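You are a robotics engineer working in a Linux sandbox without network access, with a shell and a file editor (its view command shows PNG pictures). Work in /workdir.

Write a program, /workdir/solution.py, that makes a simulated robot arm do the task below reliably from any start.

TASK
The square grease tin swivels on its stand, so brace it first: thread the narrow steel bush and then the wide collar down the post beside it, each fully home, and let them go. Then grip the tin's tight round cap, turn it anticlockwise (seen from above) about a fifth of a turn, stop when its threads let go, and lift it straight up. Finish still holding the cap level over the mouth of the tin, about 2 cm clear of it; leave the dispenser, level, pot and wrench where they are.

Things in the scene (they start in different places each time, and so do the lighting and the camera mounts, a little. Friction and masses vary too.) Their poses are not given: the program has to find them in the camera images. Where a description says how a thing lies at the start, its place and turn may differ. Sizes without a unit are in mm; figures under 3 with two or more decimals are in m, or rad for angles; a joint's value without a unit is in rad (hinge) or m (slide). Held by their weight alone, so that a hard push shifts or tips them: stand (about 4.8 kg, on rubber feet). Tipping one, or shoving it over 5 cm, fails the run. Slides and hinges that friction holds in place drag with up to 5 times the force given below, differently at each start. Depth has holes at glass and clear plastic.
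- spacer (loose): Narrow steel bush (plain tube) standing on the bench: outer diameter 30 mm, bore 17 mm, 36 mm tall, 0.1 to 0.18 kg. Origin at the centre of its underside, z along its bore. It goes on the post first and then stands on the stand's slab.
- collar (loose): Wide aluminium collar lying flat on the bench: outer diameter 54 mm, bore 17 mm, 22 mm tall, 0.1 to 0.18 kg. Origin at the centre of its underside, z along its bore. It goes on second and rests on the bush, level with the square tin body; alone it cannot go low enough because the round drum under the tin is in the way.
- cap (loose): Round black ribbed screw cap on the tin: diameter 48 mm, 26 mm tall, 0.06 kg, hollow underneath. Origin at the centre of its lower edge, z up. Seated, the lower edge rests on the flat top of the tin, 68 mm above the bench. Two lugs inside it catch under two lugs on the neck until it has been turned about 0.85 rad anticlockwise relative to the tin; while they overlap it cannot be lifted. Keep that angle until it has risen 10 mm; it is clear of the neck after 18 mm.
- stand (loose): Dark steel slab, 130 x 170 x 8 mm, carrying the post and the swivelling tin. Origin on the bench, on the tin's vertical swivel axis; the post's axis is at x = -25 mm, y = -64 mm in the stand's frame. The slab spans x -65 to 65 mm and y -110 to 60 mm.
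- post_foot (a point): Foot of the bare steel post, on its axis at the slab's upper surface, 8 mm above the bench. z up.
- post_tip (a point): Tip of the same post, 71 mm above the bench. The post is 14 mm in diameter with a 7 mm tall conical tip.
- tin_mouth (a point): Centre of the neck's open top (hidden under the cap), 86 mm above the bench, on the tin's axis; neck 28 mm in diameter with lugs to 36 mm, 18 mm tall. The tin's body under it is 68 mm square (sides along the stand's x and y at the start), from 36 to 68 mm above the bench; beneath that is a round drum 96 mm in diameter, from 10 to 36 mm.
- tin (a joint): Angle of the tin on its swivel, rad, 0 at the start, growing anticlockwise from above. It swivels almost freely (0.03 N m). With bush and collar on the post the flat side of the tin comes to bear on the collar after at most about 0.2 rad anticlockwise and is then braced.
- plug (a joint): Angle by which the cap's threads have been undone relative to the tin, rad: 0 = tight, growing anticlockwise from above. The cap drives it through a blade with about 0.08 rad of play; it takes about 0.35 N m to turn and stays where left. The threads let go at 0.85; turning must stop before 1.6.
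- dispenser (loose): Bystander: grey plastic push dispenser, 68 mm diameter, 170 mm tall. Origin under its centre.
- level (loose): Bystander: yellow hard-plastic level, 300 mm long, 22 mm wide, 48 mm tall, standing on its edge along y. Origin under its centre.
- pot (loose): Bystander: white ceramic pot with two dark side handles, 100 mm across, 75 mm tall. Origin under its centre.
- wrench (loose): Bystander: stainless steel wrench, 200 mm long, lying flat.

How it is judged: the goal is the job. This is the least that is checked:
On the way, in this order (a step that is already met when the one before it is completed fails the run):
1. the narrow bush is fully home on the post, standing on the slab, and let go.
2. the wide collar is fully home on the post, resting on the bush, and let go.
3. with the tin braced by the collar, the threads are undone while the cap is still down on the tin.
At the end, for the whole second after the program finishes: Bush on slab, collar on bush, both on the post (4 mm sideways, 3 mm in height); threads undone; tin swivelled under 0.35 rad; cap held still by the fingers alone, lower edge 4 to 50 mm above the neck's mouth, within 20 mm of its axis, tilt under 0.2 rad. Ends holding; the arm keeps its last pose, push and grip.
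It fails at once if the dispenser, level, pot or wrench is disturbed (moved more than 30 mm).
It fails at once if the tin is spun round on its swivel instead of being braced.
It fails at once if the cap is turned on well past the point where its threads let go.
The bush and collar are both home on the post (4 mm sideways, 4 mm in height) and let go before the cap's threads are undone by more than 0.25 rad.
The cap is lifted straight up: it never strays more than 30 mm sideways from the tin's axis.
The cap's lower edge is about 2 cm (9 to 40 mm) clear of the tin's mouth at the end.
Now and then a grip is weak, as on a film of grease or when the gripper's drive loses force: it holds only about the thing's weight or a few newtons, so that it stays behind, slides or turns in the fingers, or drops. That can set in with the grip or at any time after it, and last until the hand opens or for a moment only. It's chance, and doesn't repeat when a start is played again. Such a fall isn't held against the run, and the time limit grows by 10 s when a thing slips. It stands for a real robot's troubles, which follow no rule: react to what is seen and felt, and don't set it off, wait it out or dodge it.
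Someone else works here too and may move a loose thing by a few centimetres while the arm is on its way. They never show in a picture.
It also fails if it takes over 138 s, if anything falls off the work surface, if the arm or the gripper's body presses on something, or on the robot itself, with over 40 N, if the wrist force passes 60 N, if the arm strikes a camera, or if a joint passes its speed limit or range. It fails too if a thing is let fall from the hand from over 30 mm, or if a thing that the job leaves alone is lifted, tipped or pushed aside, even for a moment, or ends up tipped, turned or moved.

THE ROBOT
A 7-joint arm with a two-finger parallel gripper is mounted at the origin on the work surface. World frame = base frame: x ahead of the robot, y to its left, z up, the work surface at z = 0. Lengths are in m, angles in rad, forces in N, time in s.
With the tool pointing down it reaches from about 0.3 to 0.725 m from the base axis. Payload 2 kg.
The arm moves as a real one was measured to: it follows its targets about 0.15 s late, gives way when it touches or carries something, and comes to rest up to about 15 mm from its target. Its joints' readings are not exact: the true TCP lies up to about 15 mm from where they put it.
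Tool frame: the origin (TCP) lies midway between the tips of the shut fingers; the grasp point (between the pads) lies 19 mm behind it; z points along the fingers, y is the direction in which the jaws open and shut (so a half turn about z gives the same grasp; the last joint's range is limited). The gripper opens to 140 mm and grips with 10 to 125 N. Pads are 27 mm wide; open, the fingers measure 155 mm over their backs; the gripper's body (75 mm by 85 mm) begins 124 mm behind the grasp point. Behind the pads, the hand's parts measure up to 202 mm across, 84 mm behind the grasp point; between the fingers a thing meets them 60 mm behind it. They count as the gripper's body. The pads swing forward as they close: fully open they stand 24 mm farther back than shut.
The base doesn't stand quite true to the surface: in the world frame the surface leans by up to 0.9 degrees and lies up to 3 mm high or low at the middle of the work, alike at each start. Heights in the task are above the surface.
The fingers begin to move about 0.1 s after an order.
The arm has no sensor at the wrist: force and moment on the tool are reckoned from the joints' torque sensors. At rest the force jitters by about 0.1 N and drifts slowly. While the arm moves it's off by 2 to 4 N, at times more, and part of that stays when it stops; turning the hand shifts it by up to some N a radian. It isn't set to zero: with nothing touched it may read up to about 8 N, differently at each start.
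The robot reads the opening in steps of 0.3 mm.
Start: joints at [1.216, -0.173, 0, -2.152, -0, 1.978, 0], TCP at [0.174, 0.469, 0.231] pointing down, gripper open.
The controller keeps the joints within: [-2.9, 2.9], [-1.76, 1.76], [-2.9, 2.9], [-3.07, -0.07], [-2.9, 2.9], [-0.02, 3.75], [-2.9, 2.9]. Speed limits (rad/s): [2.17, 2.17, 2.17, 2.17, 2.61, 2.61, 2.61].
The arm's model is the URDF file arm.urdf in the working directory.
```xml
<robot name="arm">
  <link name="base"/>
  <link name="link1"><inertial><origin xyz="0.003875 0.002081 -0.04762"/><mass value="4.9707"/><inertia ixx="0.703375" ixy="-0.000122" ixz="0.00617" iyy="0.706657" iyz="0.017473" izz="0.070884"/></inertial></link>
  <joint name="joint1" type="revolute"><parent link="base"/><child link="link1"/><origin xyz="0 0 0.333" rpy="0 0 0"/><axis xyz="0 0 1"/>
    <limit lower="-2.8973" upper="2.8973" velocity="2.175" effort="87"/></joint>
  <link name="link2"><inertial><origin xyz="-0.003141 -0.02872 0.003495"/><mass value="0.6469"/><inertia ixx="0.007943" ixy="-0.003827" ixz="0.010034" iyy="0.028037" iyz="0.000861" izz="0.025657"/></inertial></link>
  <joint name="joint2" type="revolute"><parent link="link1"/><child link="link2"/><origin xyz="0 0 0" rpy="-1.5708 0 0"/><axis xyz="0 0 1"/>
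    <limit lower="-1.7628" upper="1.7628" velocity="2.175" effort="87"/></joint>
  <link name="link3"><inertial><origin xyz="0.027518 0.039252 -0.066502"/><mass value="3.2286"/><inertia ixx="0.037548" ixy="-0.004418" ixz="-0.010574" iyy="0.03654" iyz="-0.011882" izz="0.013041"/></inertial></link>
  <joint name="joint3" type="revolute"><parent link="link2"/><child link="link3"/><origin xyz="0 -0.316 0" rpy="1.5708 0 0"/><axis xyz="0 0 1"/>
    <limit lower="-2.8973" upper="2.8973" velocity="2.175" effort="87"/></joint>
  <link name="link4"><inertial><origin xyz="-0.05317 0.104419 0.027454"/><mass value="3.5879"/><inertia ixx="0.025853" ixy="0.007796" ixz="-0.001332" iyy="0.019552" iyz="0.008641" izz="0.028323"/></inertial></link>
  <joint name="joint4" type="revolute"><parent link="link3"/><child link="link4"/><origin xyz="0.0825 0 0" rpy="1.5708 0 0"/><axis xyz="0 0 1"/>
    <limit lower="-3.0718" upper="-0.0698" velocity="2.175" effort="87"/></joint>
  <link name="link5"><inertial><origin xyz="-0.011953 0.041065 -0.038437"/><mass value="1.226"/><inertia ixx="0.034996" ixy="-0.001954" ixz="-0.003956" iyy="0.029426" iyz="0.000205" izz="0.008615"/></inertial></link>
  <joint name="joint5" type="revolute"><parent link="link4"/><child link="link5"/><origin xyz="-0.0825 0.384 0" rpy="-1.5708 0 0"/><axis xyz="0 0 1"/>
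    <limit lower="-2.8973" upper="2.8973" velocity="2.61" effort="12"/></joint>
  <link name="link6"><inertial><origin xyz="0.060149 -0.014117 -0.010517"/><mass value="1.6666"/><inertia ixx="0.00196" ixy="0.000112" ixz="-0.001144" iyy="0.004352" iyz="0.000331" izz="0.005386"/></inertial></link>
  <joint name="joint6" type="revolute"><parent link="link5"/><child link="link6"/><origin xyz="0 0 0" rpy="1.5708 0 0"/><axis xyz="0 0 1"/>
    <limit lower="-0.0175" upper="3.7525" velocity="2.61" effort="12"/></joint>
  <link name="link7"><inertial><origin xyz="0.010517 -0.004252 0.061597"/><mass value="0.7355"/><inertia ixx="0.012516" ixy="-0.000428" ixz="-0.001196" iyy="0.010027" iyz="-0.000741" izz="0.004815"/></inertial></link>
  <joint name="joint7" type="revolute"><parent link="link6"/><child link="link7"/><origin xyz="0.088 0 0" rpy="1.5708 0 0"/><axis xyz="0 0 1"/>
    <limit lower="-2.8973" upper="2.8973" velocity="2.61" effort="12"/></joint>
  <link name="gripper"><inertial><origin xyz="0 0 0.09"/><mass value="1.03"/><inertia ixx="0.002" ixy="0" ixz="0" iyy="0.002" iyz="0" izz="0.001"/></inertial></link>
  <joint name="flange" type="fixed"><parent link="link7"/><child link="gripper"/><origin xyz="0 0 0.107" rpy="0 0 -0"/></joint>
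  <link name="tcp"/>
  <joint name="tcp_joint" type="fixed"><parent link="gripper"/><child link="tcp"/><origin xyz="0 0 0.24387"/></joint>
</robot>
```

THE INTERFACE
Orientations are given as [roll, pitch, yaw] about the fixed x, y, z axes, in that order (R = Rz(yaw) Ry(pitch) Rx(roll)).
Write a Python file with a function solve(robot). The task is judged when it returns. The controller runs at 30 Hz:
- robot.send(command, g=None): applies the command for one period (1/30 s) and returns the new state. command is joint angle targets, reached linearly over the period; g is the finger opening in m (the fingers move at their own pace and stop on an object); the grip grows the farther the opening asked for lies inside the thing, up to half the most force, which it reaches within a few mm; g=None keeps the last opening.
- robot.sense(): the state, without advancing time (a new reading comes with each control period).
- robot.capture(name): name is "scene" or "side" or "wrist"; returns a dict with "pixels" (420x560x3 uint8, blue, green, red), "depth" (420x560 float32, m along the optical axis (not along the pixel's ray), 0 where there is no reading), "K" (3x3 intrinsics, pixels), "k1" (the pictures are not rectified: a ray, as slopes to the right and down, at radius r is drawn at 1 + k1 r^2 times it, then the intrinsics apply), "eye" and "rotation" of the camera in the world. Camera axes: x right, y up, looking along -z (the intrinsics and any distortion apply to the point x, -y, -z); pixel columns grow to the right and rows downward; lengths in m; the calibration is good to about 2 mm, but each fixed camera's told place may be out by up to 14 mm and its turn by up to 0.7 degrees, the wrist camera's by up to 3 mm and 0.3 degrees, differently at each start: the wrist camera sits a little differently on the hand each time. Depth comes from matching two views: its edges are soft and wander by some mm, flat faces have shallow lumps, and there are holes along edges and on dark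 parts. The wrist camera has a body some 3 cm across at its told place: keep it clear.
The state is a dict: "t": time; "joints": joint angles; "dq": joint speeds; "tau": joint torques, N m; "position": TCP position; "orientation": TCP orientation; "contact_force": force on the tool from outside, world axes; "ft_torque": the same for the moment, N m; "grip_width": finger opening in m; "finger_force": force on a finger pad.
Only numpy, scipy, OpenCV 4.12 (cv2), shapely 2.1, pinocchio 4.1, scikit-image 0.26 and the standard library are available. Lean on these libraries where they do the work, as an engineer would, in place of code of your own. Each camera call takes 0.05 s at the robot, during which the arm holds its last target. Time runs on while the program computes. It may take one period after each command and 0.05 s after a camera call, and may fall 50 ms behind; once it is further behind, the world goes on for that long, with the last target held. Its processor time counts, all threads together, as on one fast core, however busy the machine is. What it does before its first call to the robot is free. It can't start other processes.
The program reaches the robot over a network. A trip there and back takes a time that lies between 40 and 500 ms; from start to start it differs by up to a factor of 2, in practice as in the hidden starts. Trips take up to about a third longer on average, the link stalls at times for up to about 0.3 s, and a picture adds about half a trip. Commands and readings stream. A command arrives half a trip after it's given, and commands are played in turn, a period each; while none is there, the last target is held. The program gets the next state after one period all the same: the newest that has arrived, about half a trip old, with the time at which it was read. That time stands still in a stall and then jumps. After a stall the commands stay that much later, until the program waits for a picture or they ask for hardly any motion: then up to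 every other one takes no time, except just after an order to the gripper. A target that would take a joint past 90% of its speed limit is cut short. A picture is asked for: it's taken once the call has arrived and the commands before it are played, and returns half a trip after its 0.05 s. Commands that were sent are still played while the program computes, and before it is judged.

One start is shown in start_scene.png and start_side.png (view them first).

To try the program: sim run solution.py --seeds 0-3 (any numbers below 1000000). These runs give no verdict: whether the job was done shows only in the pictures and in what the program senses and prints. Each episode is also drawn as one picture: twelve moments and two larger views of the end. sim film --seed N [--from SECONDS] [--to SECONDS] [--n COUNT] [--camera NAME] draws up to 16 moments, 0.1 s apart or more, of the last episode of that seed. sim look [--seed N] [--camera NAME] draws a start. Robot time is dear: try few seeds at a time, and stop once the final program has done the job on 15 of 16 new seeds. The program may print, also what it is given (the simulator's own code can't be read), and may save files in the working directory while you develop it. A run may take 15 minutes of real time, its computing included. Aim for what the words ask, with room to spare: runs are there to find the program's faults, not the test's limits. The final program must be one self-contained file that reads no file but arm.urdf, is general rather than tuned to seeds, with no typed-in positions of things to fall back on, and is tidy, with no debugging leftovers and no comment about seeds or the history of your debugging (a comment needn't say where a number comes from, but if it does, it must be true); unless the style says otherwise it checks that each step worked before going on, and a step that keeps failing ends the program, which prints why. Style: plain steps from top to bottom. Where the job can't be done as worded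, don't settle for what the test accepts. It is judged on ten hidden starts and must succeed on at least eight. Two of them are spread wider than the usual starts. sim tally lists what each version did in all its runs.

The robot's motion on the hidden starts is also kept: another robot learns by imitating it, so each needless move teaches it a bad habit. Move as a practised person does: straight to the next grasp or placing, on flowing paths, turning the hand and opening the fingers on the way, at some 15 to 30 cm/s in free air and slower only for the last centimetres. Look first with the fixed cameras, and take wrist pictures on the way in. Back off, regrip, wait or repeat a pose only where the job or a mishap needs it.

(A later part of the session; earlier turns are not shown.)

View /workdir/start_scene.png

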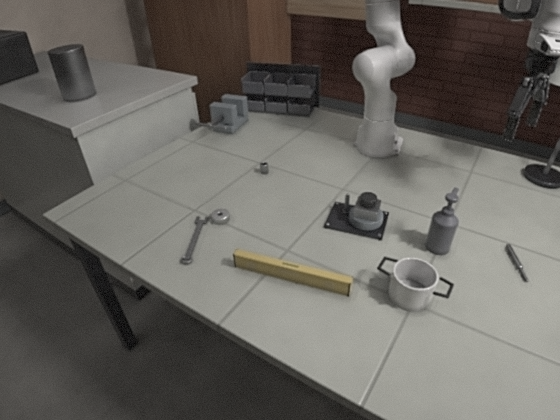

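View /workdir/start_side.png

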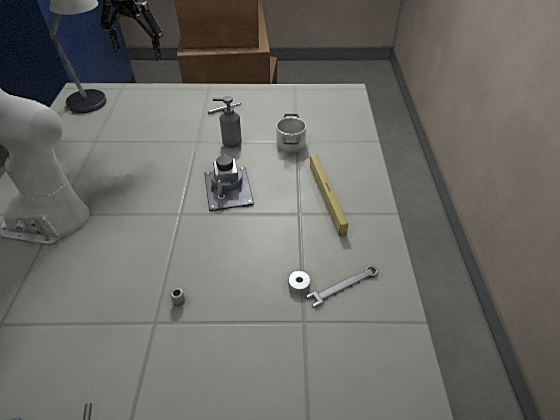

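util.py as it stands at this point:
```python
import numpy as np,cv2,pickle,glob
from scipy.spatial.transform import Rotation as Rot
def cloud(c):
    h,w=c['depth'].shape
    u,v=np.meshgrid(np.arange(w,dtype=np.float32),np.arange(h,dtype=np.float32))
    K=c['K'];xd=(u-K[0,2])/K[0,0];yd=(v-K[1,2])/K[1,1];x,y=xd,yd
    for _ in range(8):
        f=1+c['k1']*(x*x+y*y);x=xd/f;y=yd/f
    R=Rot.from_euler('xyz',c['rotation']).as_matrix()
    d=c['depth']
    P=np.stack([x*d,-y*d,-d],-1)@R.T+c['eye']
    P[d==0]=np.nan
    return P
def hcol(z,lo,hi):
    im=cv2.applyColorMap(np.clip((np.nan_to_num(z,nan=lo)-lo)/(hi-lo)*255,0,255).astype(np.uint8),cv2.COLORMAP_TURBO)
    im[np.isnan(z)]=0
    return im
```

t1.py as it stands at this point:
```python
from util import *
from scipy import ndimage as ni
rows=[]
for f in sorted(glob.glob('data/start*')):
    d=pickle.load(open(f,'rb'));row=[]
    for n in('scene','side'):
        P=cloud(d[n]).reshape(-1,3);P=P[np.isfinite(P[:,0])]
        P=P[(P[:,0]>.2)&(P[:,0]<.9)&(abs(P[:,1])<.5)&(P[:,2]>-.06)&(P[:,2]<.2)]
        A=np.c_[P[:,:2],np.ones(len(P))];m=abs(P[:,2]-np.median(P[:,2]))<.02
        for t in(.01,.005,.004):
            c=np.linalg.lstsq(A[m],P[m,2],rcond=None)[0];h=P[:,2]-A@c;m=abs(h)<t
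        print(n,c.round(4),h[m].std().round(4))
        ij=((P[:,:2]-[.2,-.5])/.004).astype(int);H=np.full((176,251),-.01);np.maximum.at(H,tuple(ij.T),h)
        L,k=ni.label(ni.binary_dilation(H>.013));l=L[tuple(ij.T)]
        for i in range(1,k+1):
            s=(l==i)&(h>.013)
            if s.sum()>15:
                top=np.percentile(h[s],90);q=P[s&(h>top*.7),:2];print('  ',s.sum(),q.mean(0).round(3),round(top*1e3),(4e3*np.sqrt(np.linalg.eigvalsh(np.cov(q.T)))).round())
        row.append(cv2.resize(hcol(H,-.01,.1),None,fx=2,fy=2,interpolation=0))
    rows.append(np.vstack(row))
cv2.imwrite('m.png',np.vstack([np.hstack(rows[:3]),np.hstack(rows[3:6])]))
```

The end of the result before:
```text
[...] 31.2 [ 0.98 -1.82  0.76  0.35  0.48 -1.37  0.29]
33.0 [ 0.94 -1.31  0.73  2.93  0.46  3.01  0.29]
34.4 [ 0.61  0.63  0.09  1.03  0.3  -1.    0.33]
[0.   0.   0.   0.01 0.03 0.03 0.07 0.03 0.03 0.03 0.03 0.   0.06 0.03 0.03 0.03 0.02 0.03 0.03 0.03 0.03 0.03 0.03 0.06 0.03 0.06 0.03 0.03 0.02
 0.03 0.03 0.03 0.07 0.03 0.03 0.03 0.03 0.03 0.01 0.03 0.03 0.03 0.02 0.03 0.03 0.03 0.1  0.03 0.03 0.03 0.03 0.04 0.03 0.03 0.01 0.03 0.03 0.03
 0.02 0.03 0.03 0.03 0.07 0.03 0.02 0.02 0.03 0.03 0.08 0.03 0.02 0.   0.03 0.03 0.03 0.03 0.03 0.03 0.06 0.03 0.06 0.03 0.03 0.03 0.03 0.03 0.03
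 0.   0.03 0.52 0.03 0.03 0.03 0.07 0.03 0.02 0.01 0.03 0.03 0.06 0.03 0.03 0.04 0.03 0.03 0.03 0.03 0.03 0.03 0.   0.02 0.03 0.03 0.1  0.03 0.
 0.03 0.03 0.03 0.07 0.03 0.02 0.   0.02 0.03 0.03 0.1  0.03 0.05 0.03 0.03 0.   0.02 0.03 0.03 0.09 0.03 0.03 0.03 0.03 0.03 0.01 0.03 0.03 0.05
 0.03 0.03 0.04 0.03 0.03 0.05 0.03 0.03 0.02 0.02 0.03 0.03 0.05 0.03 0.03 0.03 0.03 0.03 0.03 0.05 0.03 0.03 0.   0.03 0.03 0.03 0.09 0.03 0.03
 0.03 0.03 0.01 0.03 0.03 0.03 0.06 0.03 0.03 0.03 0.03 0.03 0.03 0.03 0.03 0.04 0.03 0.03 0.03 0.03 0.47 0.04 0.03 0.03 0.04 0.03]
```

```bash
cd /workdir; cat > t2.py <<'E'
from util import *
np.set_printoptions(precision=1,suppress=True,linewidth=150)
log,pics=pickle.load(open('data/ex1.pkl','rb'))
ims=[]
for k,(c,s) in enumerate(pics):
    P=cloud(c);Q=P[::3,::3].reshape(-1,3);Q=Q[abs(Q[:,2])<.04]
    A=np.c_[Q[:,:2]-s['position'][:2],np.ones(len(Q))];m=abs(Q[:,2]-np.median(Q[:,2]))<.01
    for t in(.005,.003,.002,.002):
        co=np.linalg.lstsq(A[m],Q[m,2],rcond=None)[0];h=Q[:,2]-A@co;m=abs(h)<t
    H=P[...,2]-(P[...,:2]-s['position'][:2])@co[:2]-co[2]
    R=Rot.from_euler('xyz',s['orientation']).as_matrix()
    print(k,'plane',co*1e3,h[m].std()*1e3,'eye',R.T@(c['eye']-s['position'])*1e3)
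    def cen(x,y,r,lo,hi):
        m=(np.hypot(P[...,0]-x,P[...,1]-y)<r)&(H>lo)&(H<hi)
        return (P[m].mean(0)*1e3,m.sum(),round(np.median(H[m])*1e3,1),round(H[m].max()*1e3,1)) if m.sum()>5 else None
    cap=cen(.575,.195,.05,.087,.1)
    print('  cap',cap,'\n  post',cen(.555,.125,.025,.055,.08),'\n  bush',cen(.6,-.08,.035,.03,.045),'\n  col',cen(.44,-.175,.05,.018,.03))
    if k in(2,4,5,6):
        u,v={2:(300,230),4:(265,125),5:(285,175),6:(285,235)}[k];sl=np.s_[v-65:v+65,u-60:u+60]
        ims.append(cv2.resize(np.vstack([c['pixels'][sl],hcol(H,-.005,.1)[sl]]),None,fx=4,fy=4,interpolation=0))
cv2.imwrite('m.png',np.hstack(ims))
E
python3 t2.py
```

View /workdir/m.png

```text
0 plane [  4.8 -29.1   3.5] 0.810479649372512 eye [ -70.6   -1.2 -223.1]
  cap (array([578.1, 184.7,  92. ]), np.int64(2094), np.float64(94.1), np.float64(96.8)) 
  post (array([546.4, 122.6,  65.8]), np.int64(149), np.float64(67.0), np.float64(72.1)) 
  bush (array([608.1, -95.5,  40.4]), np.int64(257), np.float64(34.3), np.float64(37.2)) 
  col (array([ 446.2, -179.3,   29.9]), np.int64(875), np.float64(21.8), np.float64(29.8))
1 plane [  1.7 -28.5   4.5] 0.7327727229309476 eye [ -70.1   -3.5 -222.9]
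  cap None 
  post None 
  bush (array([606. , -94.4,  39.3]), np.int64(517), np.float64(35.0), np.float64(37.5)) 
  col (array([ 429.4, -182.6,   29.2]), np.int64(220), np.float64(21.9), np.float64(29.9))
2 plane [  1.7 -28.4   4.3] 0.6971599765164888 eye [ -70.1   -3.5 -222.9]
  cap None 
  post None 
  bush (array([605.8, -93.9,  39.3]), np.int64(703), np.float64(35.2), np.float64(42.1)) 
  col (array([ 440.1, -183. ,   28.6]), np.int64(1181), np.float64(21.8), np.float64(29.9))
3 plane [ -1.  -26.6   5.7] 0.7166079119698977 eye [ -70.1   -3.5 -222.9]
  cap None 
  post None 
  bush (array([603.4, -95.3,  37.9]), np.int64(897), np.float64(34.9), np.float64(37.7)) 
  col (array([ 445.4, -184.8,   27.6]), np.int64(2377), np.float64(21.8), np.float64(24.3))
4 plane [  4.1 -22.6   2. ] 0.7447133526294815 eye [ -70.1   -3.5 -222.9]
  cap (array([576.1, 189.1,  93.7]), np.int64(3779), np.float64(94.2), np.float64(96.9)) 
  post (array([544.6, 128.1,  67.8]), np.int64(178), np.float64(68.0), np.float64(72.6)) 
  bush (array([613.6, -86.9,  40.6]), np.int64(179), np.float64(34.8), np.float64(44.6)) 
  col None
5 plane [  5.  -22.2   1.2] 0.7297561940264199 eye [ -70.1   -3.5 -222.9]
  cap (array([576.4, 190.2,  94.1]), np.int64(4009), np.float64(94.2), np.float64(96.8)) 
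  post (array([545.4, 129.6,  67.6]), np.int64(232), np.float64(67.6), np.float64(76.4)) 
  bush None 
  col None
6 plane [  6.3 -22.4   0.6] 0.7698395590945604 eye [ -70.1   -3.5 -222.9]
  cap (array([576.9, 190.4,  94.5]), np.int64(2406), np.float64(94.2), np.float64(96.9)) 
  post (array([546.8, 130. ,  67.1]), np.int64(169), np.float64(66.4), np.float64(73.1)) 
  bush (array([605.9, -89.5,  41.1]), np.int64(353), np.float64(34.3), np.float64(44.5)) 
  col None
7 plane [  8.4 -26.6   0.5] 0.7704997346548735 eye [ -70.1   -3.5 -222.9]
  cap (array([577.4, 194.2,  94.5]), np.int64(1729), np.float64(94.2), np.float64(99.8)) 
  post (array([547.9, 129.7,  67.7]), np.int64(195), np.float64(66.5), np.float64(78.0)) 
  bush None 
  col (array([ 466. , -170.1,   30.6]), np.int64(352), np.float64(21.7), np.float64(24.7))
```

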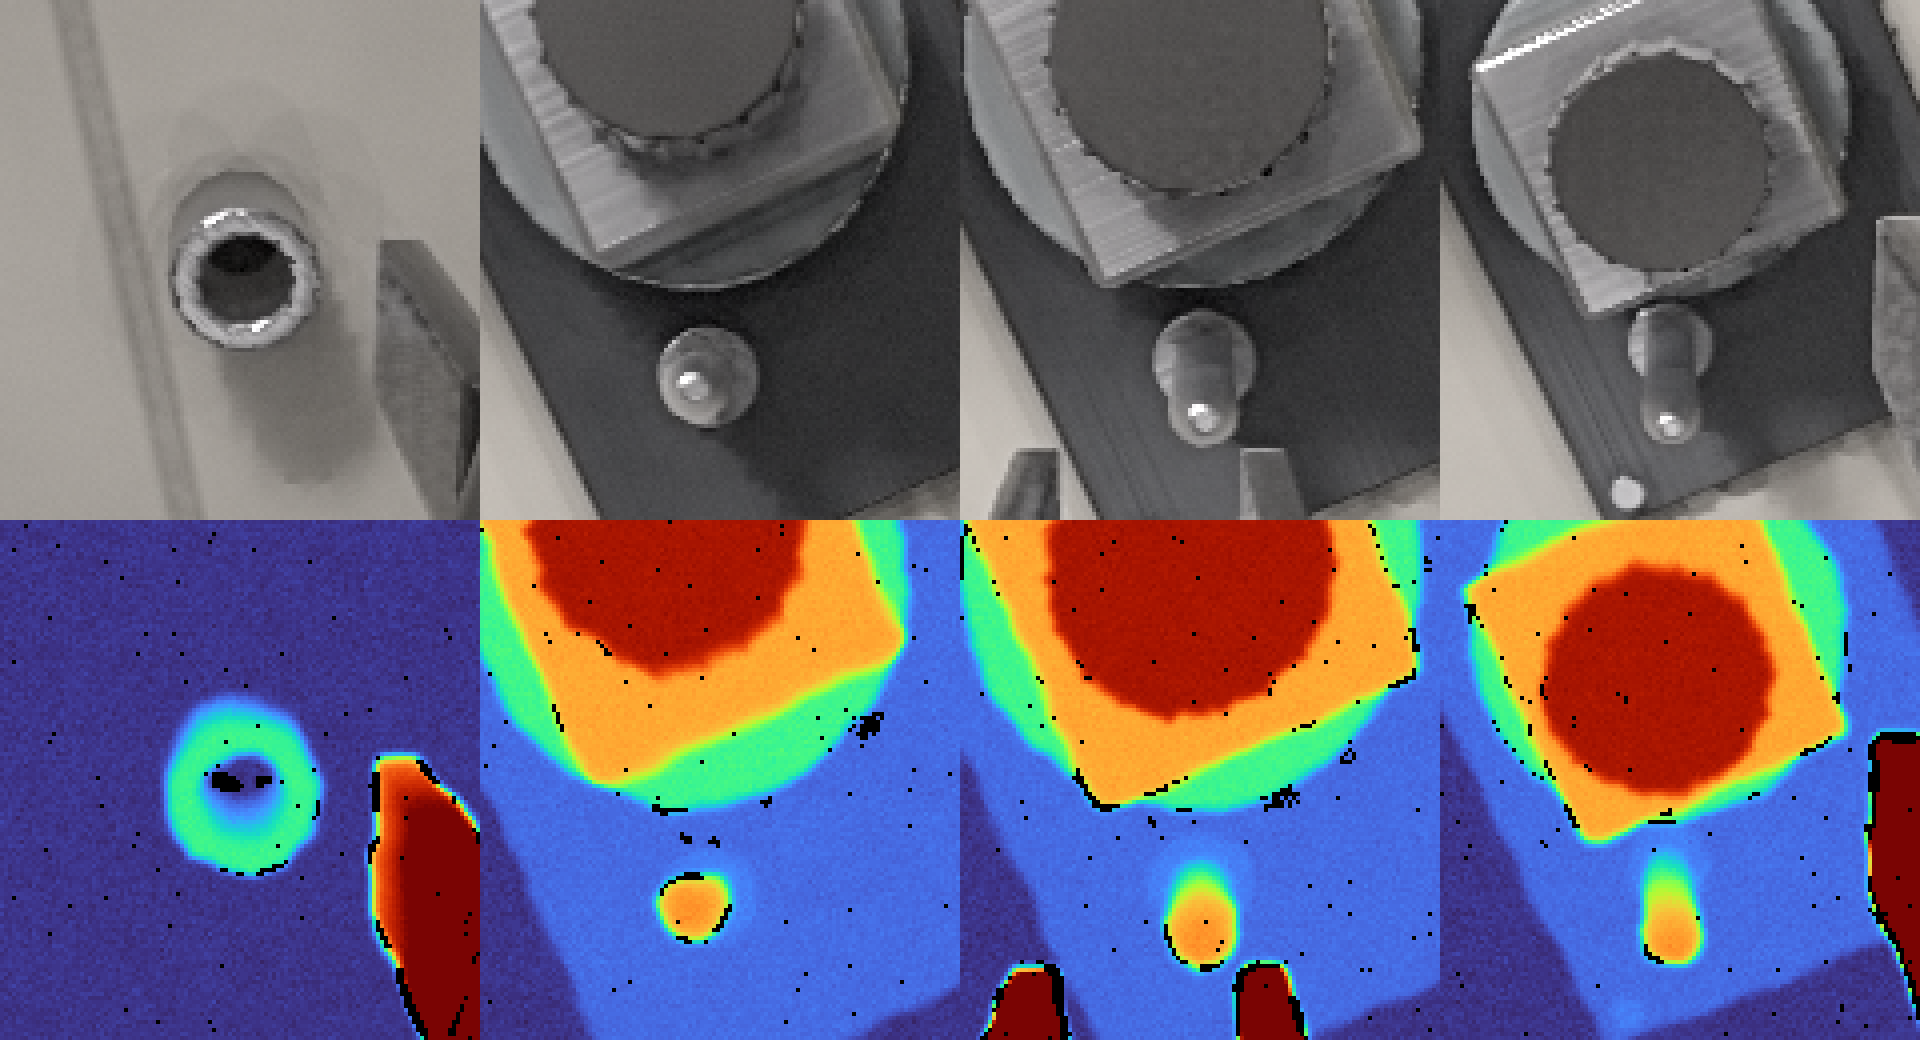

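```bash
cd /workdir; cat > solution.py <<'E'
"""Brace the grease tin with the bush and the collar, then undo its cap and lift it clear.

The fixed cameras give the rough layout; the wrist camera gives every pose that has to be
exact, measured from the hand, so that errors in the joint readings cancel.
A pose is [x, y, z, tilt about x, tilt about y, yaw] of a hand that points down at zero tilt.
"""
from collections import namedtuple

import cv2
import numpy as np
import pinocchio as pin
from scipy.optimize import least_squares
from scipy.spatial.transform import Rotation

# ---- The things (m, rad) ----
# seat: height of the underside when home; grip: height of the fingertips above the underside.
Part = namedtuple("Part", "name radius height seat grip")
BUSH = Part("bush", 0.015, 0.036, 0.008, 0.013)
COLLAR = Part("collar", 0.027, 0.022, 0.044, 0.006)
CAP = Part("cap", 0.024, 0.026, 0.068, 0.005)
BORE = 0.0085
PART_WEIGHT = 1.4
CAP_TOP = CAP.seat + CAP.height
MOUTH = 0.086
POST_TIP = 0.071
POST_IN_STAND = np.array([-0.025, -0.064])
SLAB_CENTRE, SLAB_HALF = np.array([0.0, -0.025]), np.array([0.065, 0.085])
WORK_LOW, WORK_HIGH = np.array([0.22, -0.55]), np.array([0.88, 0.45])

# ---- The arm ----
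RATE = 30
FAST, NEAR, SLOW = 0.28, 0.12, 0.035
TURN_RADIUS = 0.18        # m of path that one rad of turning counts as
WRIST_LIMIT = 2.75
JOINT_STIFFNESS = np.diag([40.0, 30, 50, 25, 35, 25, 10])
JOINT_DAMPING = np.diag([4.0, 6, 5, 5, 3, 2, 1])
FLANGE_STIFFNESS = np.diag([400.0, 400, 400, 15, 15, 15])
FLANGE_DAMPING = np.diag([37.0, 37, 37, 2, 2, 2])
FRICTION_BACKWARD = [-0.85, -1.8, -0.75, 0.07, -0.7, -0.7, -0.44]
FRICTION_FORWARD = [0.8, 0.31, 0.9, 1.07, 0.7, 1.15, 0.3]
TRIES = 4


class Failure(Exception):
    """A step cannot be completed."""


def rotation_of(pose):
    tilt = pin.exp3(np.array([pose[3], pose[4], 0.0]))
    return tilt @ pin.rpy.rpyToMatrix(np.pi, 0.0, pose[5])


def upright_pose(point, up, yaw):
    """Pose at a point with the fingers pointing against `up`."""
    lean = np.arccos(np.clip(up[2], -1, 1))
    return np.r_[point, np.array([-up[1], up[0]]) / np.sinc(lean / np.pi), yaw]


def shifted(pose, offset):
    return pose + np.r_[offset, 0, 0, 0]


def turned(xy, angle):
    c, s = np.cos(angle), np.sin(angle)
    return xy @ np.array([[c, s], [-s, c]])


class Arm:
    """Streams smooth paths, leading the soft arm by what its friction, damping and load take."""

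    def __init__(self, robot):
        self.robot = robot
        self.model = pin.buildModelFromUrdf("arm.urdf")
        self.data = self.model.createData()
        self.tcp, self.flange = self.model.getFrameId("tcp"), self.model.getFrameId("gripper")
        self.friction = np.array([FRICTION_BACKWARD, FRICTION_FORWARD])
        self.heading = np.zeros(7)    # per joint, -1 to 1: the way it last moved
        self.load = 0.0
        self.state = robot.sense()
        self.q = self.command = np.array(self.state["joints"])
        self.pose = self.measured()

    def measured(self):
        """Pose of the hand by the newest reading; the yaw is continuous over the wrist's range."""
        q = self.state["joints"]
        axes = Rotation.from_euler("xyz", self.state["orientation"]).as_matrix()
        pose = upright_pose(self.state["position"], -axes[:, 2], q[0] + q[2] - q[6])
        pose[5] -= pin.log3(rotation_of(pose).T @ axes)[2]
        return pose

    def jacobian(self, q, frame):
        return pin.computeFrameJacobian(self.model, self.data, q, frame, pin.LOCAL_WORLD_ALIGNED)

    def solve_joints(self, pose, q, rounds=2):
        """Inverse kinematics from q, with the third joint left where it is."""
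        axes, free = rotation_of(pose), [0, 1, 3, 4, 5, 6]
        q = q.copy()
        for _ in range(rounds):
            jac = self.jacobian(q, self.tcp)[:, free]
            at = pin.updateFramePlacement(self.model, self.data, self.tcp)
            error = np.r_[pose[:3] - at.translation, pin.log3(axes @ at.rotation.T)]
            q[free] += np.linalg.solve(jac.T @ jac + 1e-5 * np.eye(6), jac.T @ error)
        return q

    def impedance(self, q):
        """Joint-space stiffness and damping, and the torque that holds the load."""
        jac = self.jacobian(q, self.flange)
        return (JOINT_STIFFNESS + jac.T @ FLANGE_STIFFNESS @ jac,
                JOINT_DAMPING + jac.T @ FLANGE_DAMPING @ jac, jac[2] * self.load)

    def drag(self):
        return self.friction.mean(0) + self.heading * (self.friction[1] - self.friction[0]) / 2

    def step(self, q, ahead, opening=None):
        """One period toward the joints q; `ahead` is the joints' change per period just after."""
        self.heading = np.clip(self.heading + np.clip(ahead / 0.0005, -0.4, 0.4), -1, 1)
        stiffness, damping, holding = self.impedance(q)
        torque = self.drag() + holding + damping @ (q - self.q) * RATE
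        self.q = q
        self.command = np.clip(q + np.linalg.solve(stiffness, torque),
                               self.model.lowerPositionLimit + 0.03, self.model.upperPositionLimit - 0.03)
        self.state = self.robot.send(self.command, opening)

    def move(self, *legs, opening=None, stop=None, blend=0.55):
        """Flow through (pose, speed) legs without halting. Returns False if `stop` cut it short."""
        corners = np.array([self.pose] + [pose for pose, _ in legs])
        lengths = np.linalg.norm(np.diff(corners, axis=0) * ([1] * 3 + [TURN_RADIUS] * 3), axis=1)
        times = np.r_[0, np.cumsum(lengths / [speed for _, speed in legs] + 1e-6)]
        window = np.hanning(int(blend * RATE) + 2)[1:-1]
        ticks = np.arange(2 - len(window), times[-1] * RATE + len(window)) / RATE
        path = np.array([np.convolve(np.interp(ticks, times, c), window / window.sum(), "valid")
                         for c in corners.T]).T
        joints = [self.q]
        for k, pose in enumerate(path):
            while len(joints) < min(k + 4, len(path) + 1):
                joints.append(self.solve_joints(path[len(joints) - 1], joints[-1]))
            self.pose = pose
            self.step(joints[k + 1], joints[-1] - joints[-2], opening)
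            if stop and stop():
                return False
        return True

    def hold(self, seconds, opening=None, until=None):
        """Stay put for a time, or until a condition is met. Returns whether it was."""
        for _ in range(round(seconds * RATE)):
            self.step(self.q, np.zeros(7), opening)
            if until and until():
                return True
        return False

    def still(self):
        return np.abs(self.state["dq"]).max() < 0.02

    def look(self):
        """Wrist picture at the end of a free move; where the arm stopped tells its friction."""
        self.hold(0.1)
        picture = self.robot.capture("wrist")
        self.state = self.robot.sense()
        self.hold(0.3, until=self.still)
        self.q = np.array(self.state["joints"])
        self.pose = self.measured()
        stiffness, _, holding = self.impedance(self.q)
        surplus = stiffness @ (self.command - self.q) - holding - self.drag()
        self.friction += np.clip(surplus, -0.5, 0.5) * [self.heading < -0.9, self.heading > 0.9]
        return View(picture, self.state)

    def grasp(self, part):
        """Shut the fingers; tells whether they stopped on something of the part's width."""
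        self.hold(2.0, opening=0.0, until=lambda: self.state["finger_force"] > 20
                  or self.state["grip_width"] < 2 * part.radius - 0.005)
        return self.holds(part)

    def holds(self, part):
        return abs(self.state["grip_width"] - 2 * part.radius) < 0.004

    def force(self):
        return np.array(self.state["contact_force"])

    def push_guard(self, newtons):
        """A stop condition: something pushes the hand up by this much more than now."""
        base = self.force()[2]
        return lambda: self.force()[2] - base > newtons


class View:
    """A depth picture as points: place on the bench (xy) and height above it (h)."""
    rays = {}

    def __init__(self, picture, hand=None):
        depth, lens = picture["depth"], picture["K"]
        key = (lens.tobytes(), picture["k1"])
        if key not in View.rays:
            rows, cols = np.indices(depth.shape, dtype=np.float32)
            slopes = cv2.undistortPoints(np.dstack([cols, rows]).reshape(-1, 1, 2), lens,
                                         np.array([picture["k1"], 0, 0, 0]))[:, 0]
            View.rays[key] = np.c_[slopes * [1, -1], -np.ones(len(slopes))].astype(np.float32)
        axes = Rotation.from_euler("xyz", picture["rotation"]).as_matrix()
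        points = (View.rays[key] * depth.reshape(-1, 1)) @ axes.T.astype(np.float32)
        points += picture["eye"].astype(np.float32)
        points[depth.ravel() == 0] = np.nan
        self.points = points.reshape(*depth.shape, 3)
        self.hand = hand

        sample = self.points[::5, ::5].reshape(-1, 3).astype(float)
        sample = sample[(np.abs(sample[:, 2]) < 0.05) & (sample[:, :2] > WORK_LOW).all(1)
                        & (sample[:, :2] < WORK_HIGH).all(1)]
        if len(sample) < 200:
            raise Failure("the camera does not see the bench")
        basis = np.c_[sample[:, :2], np.ones(len(sample))]
        misfit = sample[:, 2] - np.median(sample[:, 2])
        for tolerance in (0.012, 0.006, 0.004, 0.003, 0.003):
            bench = np.abs(misfit) < tolerance
            self.plane = np.linalg.lstsq(basis[bench], sample[bench, 2], rcond=None)[0]
            misfit = sample[:, 2] - basis @ self.plane
        self.up = np.r_[-self.plane[:2], 1] / np.linalg.norm(np.r_[self.plane[:2], 1])
        up = self.up.astype(np.float32)
        self.h = self.points @ up - np.float32(self.plane[2] * up[2])
        self.xy = self.points[..., :2] - self.h[..., None] * up[:2]

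    def at(self, xy, height):
        """World point at a height above a place on the bench."""
        return np.r_[xy, self.plane @ np.r_[xy, 1]] + height * self.up

    def around(self, xy, radius):
        """Mask of the pixels within a radius of a place."""
        return (self.xy[..., 0] - np.float32(xy[0])) ** 2 + (self.xy[..., 1] - np.float32(xy[1])) ** 2 < radius ** 2

    def find_top(self, radius, top, tolerance, moat):
        """Best place for a round flat top that stands out from the ring around it; and its score.

        moat: the range of heights expected in that ring."""
        cell = 0.004
        stride = 2 if self.hand else 1
        xy, h = self.xy[::stride, ::stride].reshape(-1, 2), self.h[::stride, ::stride].ravel()
        keep = (xy > WORK_LOW).all(1) & (xy < WORK_HIGH).all(1) & (h < top + 0.04)
        size = ((WORK_HIGH - WORK_LOW) / cell).astype(int) + 1
        index, h = ((xy[keep] - WORK_LOW) / cell).astype(int) @ [size[1], 1], h[keep]
        span = np.hypot(*np.mgrid[-12:13, -12:13]) * cell

        def count(weights, kernel):
            grid = np.bincount(index, weights, size.prod()).reshape(size).astype(np.float32)
            return cv2.filter2D(grid, -1, kernel.astype(np.float32))

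        disc, ring = span < radius - 0.002, (span > radius + 0.008) & (span < radius + 0.018)
        score = (count(np.abs(h - top) < tolerance, disc) / (count(None, disc) + 15)
                 * count((h > moat[0]) & (h < moat[1]), ring) / (count(None, ring) + 5))
        best = np.unravel_index(score.argmax(), score.shape)
        return WORK_LOW + (np.array(best) + 0.5) * cell, score[best]

    def centre_of(self, xy, radius, top):
        """Exact centre of a round top near xy, from its outline."""
        face = self.around(xy, radius + 0.008) & (np.abs(self.h - top) < 0.004)
        return fit_rims(self.xy[outline(face)], xy, radius)

    def stand_yaw(self, axis):
        """Turn of the stand about the tin's axis at which its slab best covers the raised pixels."""
        near = self.around(axis, 0.14) & ~self.around(axis, 0.055) & (self.h < 0.012)
        every = max(1, near.sum() // 6000)
        xy, vote = self.xy[near][::every] - axis, np.clip((self.h[near][::every] - 0.004) / 0.002, -1, 1)

        def cover(yaw):
            beyond = np.abs(turned(xy, -yaw) - SLAB_CENTRE) - SLAB_HALF
            return vote @ np.clip(-np.maximum(*beyond.T) / 0.002, -1, 1)

        yaw = 0.0
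        for reach, steps in ((np.pi, 43), (0.12, 13), (0.02, 17)):
            yaw = max(yaw + np.linspace(-reach, reach, steps), key=cover)
        return yaw


def outline(mask):
    """Pixels on the inner and outer edges of a mask, ignoring pinholes in it."""
    solid = cv2.morphologyEx(mask.astype(np.uint8), cv2.MORPH_CLOSE, np.ones((3, 3), np.uint8))
    return mask & (cv2.erode(solid, np.ones((3, 3), np.uint8)) == 0)


def fit_rims(edge, guess, radius):
    """Centre that puts edge points on the outer rim or the bore; None if too few fit."""
    if len(edge) < 30:
        return None

    def misfit(x):
        r = np.hypot(*(edge - x[:2]).T)
        return np.where(r > (radius + BORE) / 2, r - radius + x[2], r - BORE - x[2])

    fit = least_squares(misfit, np.r_[guess, 0.0], loss="cauchy", f_scale=0.001, x_scale=0.001, max_nfev=20)
    return fit.x[:2] if (np.abs(fit.fun) < 0.0015).mean() > 0.5 else None


def find_part(view, part):
    """Place of a part that stands on the bench, or None."""
    xy, score = view.find_top(part.radius, part.height - 0.002, 0.006, (-0.02, 0.013))
    print("find", part.name, xy.round(3), round(score, 2))
    if score < 0.3:
        return None
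    return view.centre_of(xy, part.radius, part.height) if view.hand else xy


def find_stand(view):
    """Place of the tin's axis and of the post, or None."""
    axis, score = view.find_top(CAP.radius, CAP_TOP - 0.002, 0.007, (0.025, 0.078))
    print("find stand", axis.round(3), round(score, 2))
    if score < 0.3:
        return None
    if view.hand:
        axis = view.centre_of(axis, CAP.radius, CAP_TOP)
        if axis is None:
            return None
    return axis, axis + turned(POST_IN_STAND, view.stand_yaw(axis))


def find_held(view, part):
    """Centre of the held part's underside and its upward axis, in the tool frame; or None."""
    axes = Rotation.from_euler("xyz", view.hand["orientation"]).as_matrix()
    local = (view.points - view.hand["position"].astype(np.float32)) @ axes.astype(np.float32)
    x, y, z = np.moveaxis(local, 2, 0)
    between = (np.abs(x) < part.radius + 0.015) & (np.abs(y) < part.radius + 0.004) & (z > -0.045) & (z < 0.008)
    middle = local[between & (np.abs(y) < part.radius - 0.005)].astype(float)
    if len(middle) < 150:
        return None
    basis = np.c_[middle[:, :2], np.ones(len(middle))]
    misfit = middle[:, 2] - np.percentile(middle[:, 2], 30)
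    for tolerance in (0.004, 0.003, 0.002, 0.0015, 0.001, 0.001):
        top = np.abs(misfit) < tolerance
        plane = np.linalg.lstsq(basis[top], middle[top, 2], rcond=None)[0]
        misfit = middle[:, 2] - basis @ plane
    face = between & (np.abs(z - plane[0] * x - plane[1] * y - plane[2]) < 0.003)
    centre = fit_rims(local[outline(face)][:, :2], middle[top, :2].mean(0), part.radius)
    print("held", part.name, None if centre is None else (centre * 1e3).round(1), (plane * 1e3).round(1), top.sum())
    if centre is None:
        return None
    up = np.array([0.0, 0.0, -1.0])
    return np.r_[centre, plane @ np.r_[centre, 1]] - part.height * up, up


def reachable_yaw(xy, yaw):
    """The yaw nearest to the given one that the last joint allows over a place."""
    bearing = np.arctan2(xy[1], xy[0])
    return np.clip(yaw, bearing - WRIST_LIMIT, bearing + WRIST_LIMIT)


def post_yaw(axis, post):
    """Hand yaw at the post: the fingers pass beside the tin and the camera is over the cap."""
    out = post - axis
    return reachable_yaw(post, np.arctan2(out[0], -out[1]) - np.pi / 2)


def opening_for(part):
    return 2 * part.radius + 0.028


def clear_yaw(view, part, xy, wanted):
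    """Yaw near the wanted one at which both open fingers come down on free bench."""
    h = cv2.blur(np.nan_to_num(view.h), (3, 3))
    things = view.around(xy, 0.10) & ~view.around(xy, part.radius + 0.012) & (h > 0.004) & (view.h < 0.07)
    things = cv2.morphologyEx(things.astype(np.uint8), cv2.MORPH_OPEN, np.ones((3, 3), np.uint8)) > 0
    points = view.xy[things] - xy

    def cost(yaw):
        beyond = np.abs(turned(points, -yaw)) - [0.0135, opening_for(part) / 2 + 0.012]
        gaps = np.hypot(*np.maximum(beyond, 0).T)
        return np.clip(1 - gaps / 0.012, 0, 1).sum() / 10 + abs(yaw - wanted)

    return min(reachable_yaw(xy, wanted + np.linspace(-1.5, 1.5, 21)), key=cost)


def pick(arm, part, layout, xy, yaw, lead_in):
    """Come in over the part, look, and grip it."""
    yaw = clear_yaw(layout, part, xy, yaw)
    hover = upright_pose(layout.at(xy, 0.10), layout.up, yaw)
    arm.move(*lead_in(hover), (hover, FAST), opening=opening_for(part))
    view = arm.look()
    xy = find_part(view, part)
    if xy is None:
        raise Failure(f"no {part.name}")
    grip = upright_pose(view.at(xy, part.grip), view.up, clear_yaw(view, part, xy, yaw))
    arm.move((shifted(grip, 0.055 * view.up), 0.18), (shifted(grip, 0.015 * view.up), NEAR), (grip, 0.06),
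             stop=arm.push_guard(12))
    if not arm.grasp(part):
        raise Failure("missed")
    print("grasp", arm.state["t"], ((arm.measured() - grip) * 1e3).round(1), arm.state["grip_width"])
    return view


def thread(arm, part, view, axis, post):
    out = (post - axis) / np.linalg.norm(post - axis)
    hover = upright_pose(view.at(post + 0.02 * out, POST_TIP + 0.03 + part.grip), view.up, post_yaw(axis, post))
    arm.load = PART_WEIGHT
    lifted = shifted(arm.pose, 0.07 * view.up)
    if not arm.move((lifted, 0.18), (hover, FAST), stop=lambda: not arm.holds(part)):
        raise Failure("dropped")
    view = arm.look()
    axis, post = find_stand(view)
    underside, _ = find_held(view, part)
    print("post", post.round(4), axis.round(4))

    def with_underside_at(height):
        pose = upright_pose(view.at(post, height), view.up, post_yaw(axis, post))
        return shifted(pose, -rotation_of(pose) @ underside)

    guard = arm.push_guard(9)
    arm.move((with_underside_at(POST_TIP + 0.014), 0.08), (with_underside_at(POST_TIP - 0.010), SLOW),
             (with_underside_at(part.seat - 0.004), 0.06), stop=guard)
    arm.hold(1.0, until=arm.still)
    error = arm.measured() - with_underside_at(part.seat)
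    print("seated", arm.state["t"], (error * 1e3).round(1))
    if error[2] > 0.005:
        raise Failure("stuck")
    arm.load = 0
    arm.hold(0.3, opening=opening_for(part))
    View(arm.robot.capture("wrist"), arm.robot.sense())
    return view, axis, post


def solve(robot):
    arm = Arm(robot)
    layout = View(robot.capture("side"))
    axis, post = find_stand(layout)
    bush, collar = find_part(layout, BUSH), find_part(layout, COLLAR)

    def stay_high(hover):
        via = (arm.pose + hover) / 2
        via[2] = arm.pose[2]
        return [(via, FAST)]

    def rise(hover):
        via = arm.pose.copy()
        via[2] = 0.115
        return [(via, 0.2)]

    view = pick(arm, BUSH, layout, bush, post_yaw(axis, post), stay_high)
    view, axis, post = thread(arm, BUSH, view, axis, post)
    pick(arm, COLLAR, layout, collar, post_yaw(axis, post), rise)
    view, axis, post = thread(arm, COLLAR, view, axis, post)
    hover = upright_pose(view.at(axis, 0.118), view.up, arm.pose[5])
    arm.move(*rise(hover), (hover, 0.2), opening=opening_for(CAP))
    view = arm.look()
    axis, _ = find_stand(view)
    grip = upright_pose(view.at(axis, CAP.seat + CAP.grip), view.up, arm.pose[5])
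    arm.move((shifted(grip, 0.028 * view.up), 0.08), (grip, 0.06))
    arm.grasp(CAP)
    print("cap", arm.state["t"], ((arm.measured() - grip) * 1e3).round(1), arm.state["grip_width"])
    arm.move((grip + [0, 0, 0, 0, 0, 1.3], 0.7 * TURN_RADIUS))
    arm.hold(1.0, until=arm.still)
    print("turned", arm.state["t"], ((arm.measured() - grip) * 1e3).round(1))
    base = arm.force()[2]
    arm.move((shifted(arm.pose, 0.04 * view.up), 0.05), stop=lambda: arm.force()[2] < base - 10)
    arm.look()
    print("lifted", arm.state["t"], ((arm.measured() - grip) * 1e3).round(1), arm.state["grip_width"])
E
cat > mkdev.py <<'E'
import sys
src=open('solution.py').read()
src+='''

_solve=solve
class _Rec:
    def __init__(s,r): s.r=r;s.log=[];s.pics=[];s.arm=None
    def send(s,q,g=None):
        st=s.r.send(q,g);a=s.arm;s.log.append(dict(st,cmd=np.array(q),g=g,ref=a.pose.copy(),qref=a.q.copy(),meas=None,heading=a.heading.copy(),fric=a.friction.copy()));return st
    def sense(s): return s.r.sense()
    def capture(s,n):
        c=s.r.capture(n);s.pics.append((n,c,s.r.sense(),len(s.log)));return c
def solve(robot):
    import pickle,traceback
    rec=_Rec(robot);init=Arm.__init__
    def hook(self,r): init(self,r);rec.arm=self
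    Arm.__init__=hook
    HOOK
    try: _solve(rec)
    except Exception: print(traceback.format_exc())
    tag='%05d'%(int(abs(rec.pics[0][1]['eye'][0])*1e7)%100000)
    print('tag',tag)
    pickle.dump((rec.log,rec.pics),open(f'/workdir/data/run_{tag}.pkl','wb'))
'''.replace('HOOK',open(sys.argv[1]).read().replace('\n','\n    ') if len(sys.argv)>1 else 'pass')
open('dev.py','w').write(src)
E
cat > t3.py <<'E'
from util import *
import solution as S,time
for f in sorted(glob.glob('data/start*')):
    d=pickle.load(open(f,'rb'))
    for n in('side','scene'):
        t=time.process_time();v=S.View(d[n]);a,p=S.find_stand(v);b=S.find_part(v,S.BUSH);c=S.find_part(v,S.COLLAR)
        print(n,S.post_yaw(a,p),S.clear_yaw(v,S.BUSH,b,-2),S.clear_yaw(v,S.COLLAR,c,-2),time.process_time()-t)
log,pics=pickle.load(open('data/ex1.pkl','rb'))
for c,s in pics:
    t=time.process_time();v=S.View(c,s);print(S.find_stand(v),S.find_part(v,S.BUSH),S.find_part(v,S.COLLAR),time.process_time()-t)
E
OMP_NUM_THREADS=1 OPENBLAS_NUM_THREADS=1 python3 t3.py
```

```text
find stand [0.566 0.196] 0.75
find bush [ 0.598 -0.08 ] 0.53
find collar [ 0.438 -0.176] 0.79
side -2.047794423642593 -2.0 -2.0 0.11894061600000005
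find stand [0.562 0.196] 0.85
find bush [ 0.59  -0.084] 0.49
find collar [ 0.43 -0.18] 0.77
scene -2.045294423642593 -2.0 -2.0 0.10152150900000001
find stand [0.622 0.044] 0.79
find bush [0.758 0.16 ] 0.2
find collar [ 0.57  -0.384] 0.86
Traceback (most recent call last):
  File "/workdir/t3.py", line 7, in <module>
    print(n,S.post_yaw(a,p),S.clear_yaw(v,S.BUSH,b,-2),S.clear_yaw(v,S.COLLAR,c,-2),time.process_time()-t)
                            ~~~~~~~~~~~^^^^^^^^^^^^^^^
  File "/workdir/solution.py", line 355, in clear_yaw
    things = view.around(xy, 0.10) & ~view.around(xy, part.radius + 0.012) & (h > 0.004) & (view.h < 0.07)
             ~~~~~~~~~~~^^^^^^^^^^
  File "/workdir/solution.py", line 226, in around
    return (self.xy[..., 0] - np.float32(xy[0])) ** 2 + (self.xy[..., 1] - np.float32(xy[1])) ** 2 < radius ** 2
                                         ~~^^^
TypeError: 'NoneType' object is not subscriptable
```

```bash
cd /workdir; python3 - <<'E'
s=open('solution.py').read()
s=s.replace('''    def find_top(self, radius, top, tolerance, moat):''','''    def find_top(self, radius, top, moat, avoid=None):''')
s=s.replace('''moat: the range of heights expected in that ring."""''','''top, moat: the ranges of heights expected on it and in that ring."""''')
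s=s.replace("(h < top + 0.04)","(h < top[1] + 0.035)").replace("count(np.abs(h - top) < tolerance, disc)","count((h > top[0]) & (h < top[1]), disc)")
s=s.replace('''        best = np.unravel''','''        if avoid is not None:
            col, row = ((avoid - WORK_LOW) / cell).astype(int)[::-1].tolist()
            cv2.circle(score, (col, row), round(0.036 / cell), 0, -1)
        best = np.unravel''')
s=s.replace('''    xy, score = view.find_top(part.radius, part.height - 0.002, 0.006, (-0.02, 0.013))
''','''    blur = 0.005 if view.hand else 0.4 * part.height
    collar = find_part(view, COLLAR) if part is BUSH and not view.hand else None
    xy, score = view.find_top(part.radius, (part.height - blur, part.height + 0.006), (-0.02, 0.013), collar)
''')
s=s.replace("CAP_TOP - 0.002, 0.007,","(CAP_TOP - 0.009, CAP_TOP + 0.006),")
open('solution.py','w').write(s)
E
OMP_NUM_THREADS=1 OPENBLAS_NUM_THREADS=1 python3 t3.py
```

```text
find stand [0.566 0.196] 0.75
find collar [ 0.438 -0.176] 0.82
find bush [ 0.598 -0.08 ] 0.71
find collar [ 0.438 -0.176] 0.82
side -2.047794423642593 -2.0 -2.0 0.124141787
find stand [0.562 0.196] 0.85
find collar [ 0.43 -0.18] 0.79
find bush [ 0.59  -0.084] 0.59
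find collar [ 0.43 -0.18] 0.79
scene -2.045294423642593 -2.0 -2.0 0.11956055700000001
find stand [0.622 0.044] 0.79
find collar [ 0.57  -0.384] 0.88
find bush [ 0.678 -0.18 ] 0.61
find collar [ 0.57  -0.384] 0.88
side -1.8981947734716509 -2.0 -2.0 0.09622133700000002
find stand [0.614 0.04 ] 0.75
find collar [ 0.57  -0.392] 0.81
find bush [0.578 0.268] 0.22
find collar [ 0.57  -0.392] 0.81
Traceback (most recent call last):
  File "/workdir/t3.py", line 7, in <module>
    print(n,S.post_yaw(a,p),S.clear_yaw(v,S.BUSH,b,-2),S.clear_yaw(v,S.COLLAR,c,-2),time.process_time()-t)
                            ~~~~~~~~~~~^^^^^^^^^^^^^^^
  File "/workdir/solution.py", line 360, in clear_yaw
    things = view.around(xy, 0.10) & ~view.around(xy, part.radius + 0.012) & (h > 0.004) & (view.h < 0.07)
             ~~~~~~~~~~~^^^^^^^^^^
  File "/workdir/solution.py", line 226, in around
    return (self.xy[..., 0] - np.float32(xy[0])) ** 2 + (self.xy[..., 1] - np.float32(xy[1])) ** 2 < radius ** 2
                                         ~~^^^
TypeError: 'NoneType' object is not subscriptable
```

```bash
cd /workdir; python3 mkdev.py; sim run dev.py --seeds 0-1
```

```text
seed 0: ran (9.22 s, 0.14 s of it while the program computed)
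  peaks (forces smoothed over 0.04 s; joint_speed as a share of its limit): {'wrist_N': 4.31, 'joint_speed': 0.39}
  printed:
    find stand [0.566 0.2  ] 0.78
    find collar [ 0.438 -0.172] 0.83
    find bush [ 0.598 -0.08 ] 0.68
    find collar [ 0.438 -0.172] 0.83
    find bush [ 0.606 -0.096] 0.55
    grasp 7.5833 [ 0.5  0.2 -1.6 -1.  -3.   2.6] 0.027743999999999998
    Traceback (most recent call last):
      File "/workdir/dev.py", line 471, in solve
        try: _solve(rec)
             ~~~~~~^^^^^
      File "/workdir/dev.py", line 437, in solve
        view, axis, post = thread(arm, BUSH, view, axis, post)
                           ~~~~~~^^^^^^^^^^^^^^^^^^^^^^^^^^^^^
      File "/workdir/dev.py", line 396, in thread
        raise Failure("dropped")
    program.Failure: dropped
    
    tag 22029
seed 1: ran (23.32 s, 0.12 s of it while the program computed)
  peaks (forces smoothed over 0.04 s; joint_speed as a share of its limit): {'wrist_N': 8.07, 'joint_speed': 0.48}
  printed:
    find stand [0.654 0.136] 0.72
    find collar [ 0.65  -0.292] 0.86
    find bush [ 0.546 -0.276] 0.69
    find collar [ 0.65  -0.292] 0.86
    find bush [ 0.546 -0.288] 0.51
    grasp 8.6 [ 0.8 -0.3 -1.3 -2.1 -4.6  1.5] 0.026587999999999997
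    find stand [0.65  0.124] 0.98
    held bush [0.4 3.1] [ -1.    7.3 -23.2] 511
    post [0.6467 0.0575] [0.6512 0.1261]
    seated 14.65 [-0.2  2.2 -0.9  0.5 -1.3  5.4]
    find collar [ 0.646 -0.304] 0.84
    Traceback (most recent call last):
      File "/workdir/dev.py", line 471, in solve
        try: _solve(rec)
             ~~~~~~^^^^^
      File "/workdir/dev.py", line 438, in solve
        pick(arm, COLLAR, layout, collar, post_yaw(axis, post), rise)
        ~~~~^^^^^^^^^^^^^^^^^^^^^^^^^^^^^^^^^^^^^^^^^^^^^^^^^^^^^^^^^
      File "/workdir/dev.py", line 385, in pick
        raise Failure("missed")
    program.Failure: missed
    
    tag 20237
seed 0 drawn, picture: /workdir/pics/film_9_0.png
seed 1 drawn, picture: /workdir/pics/film_9_1.png
2 run
```

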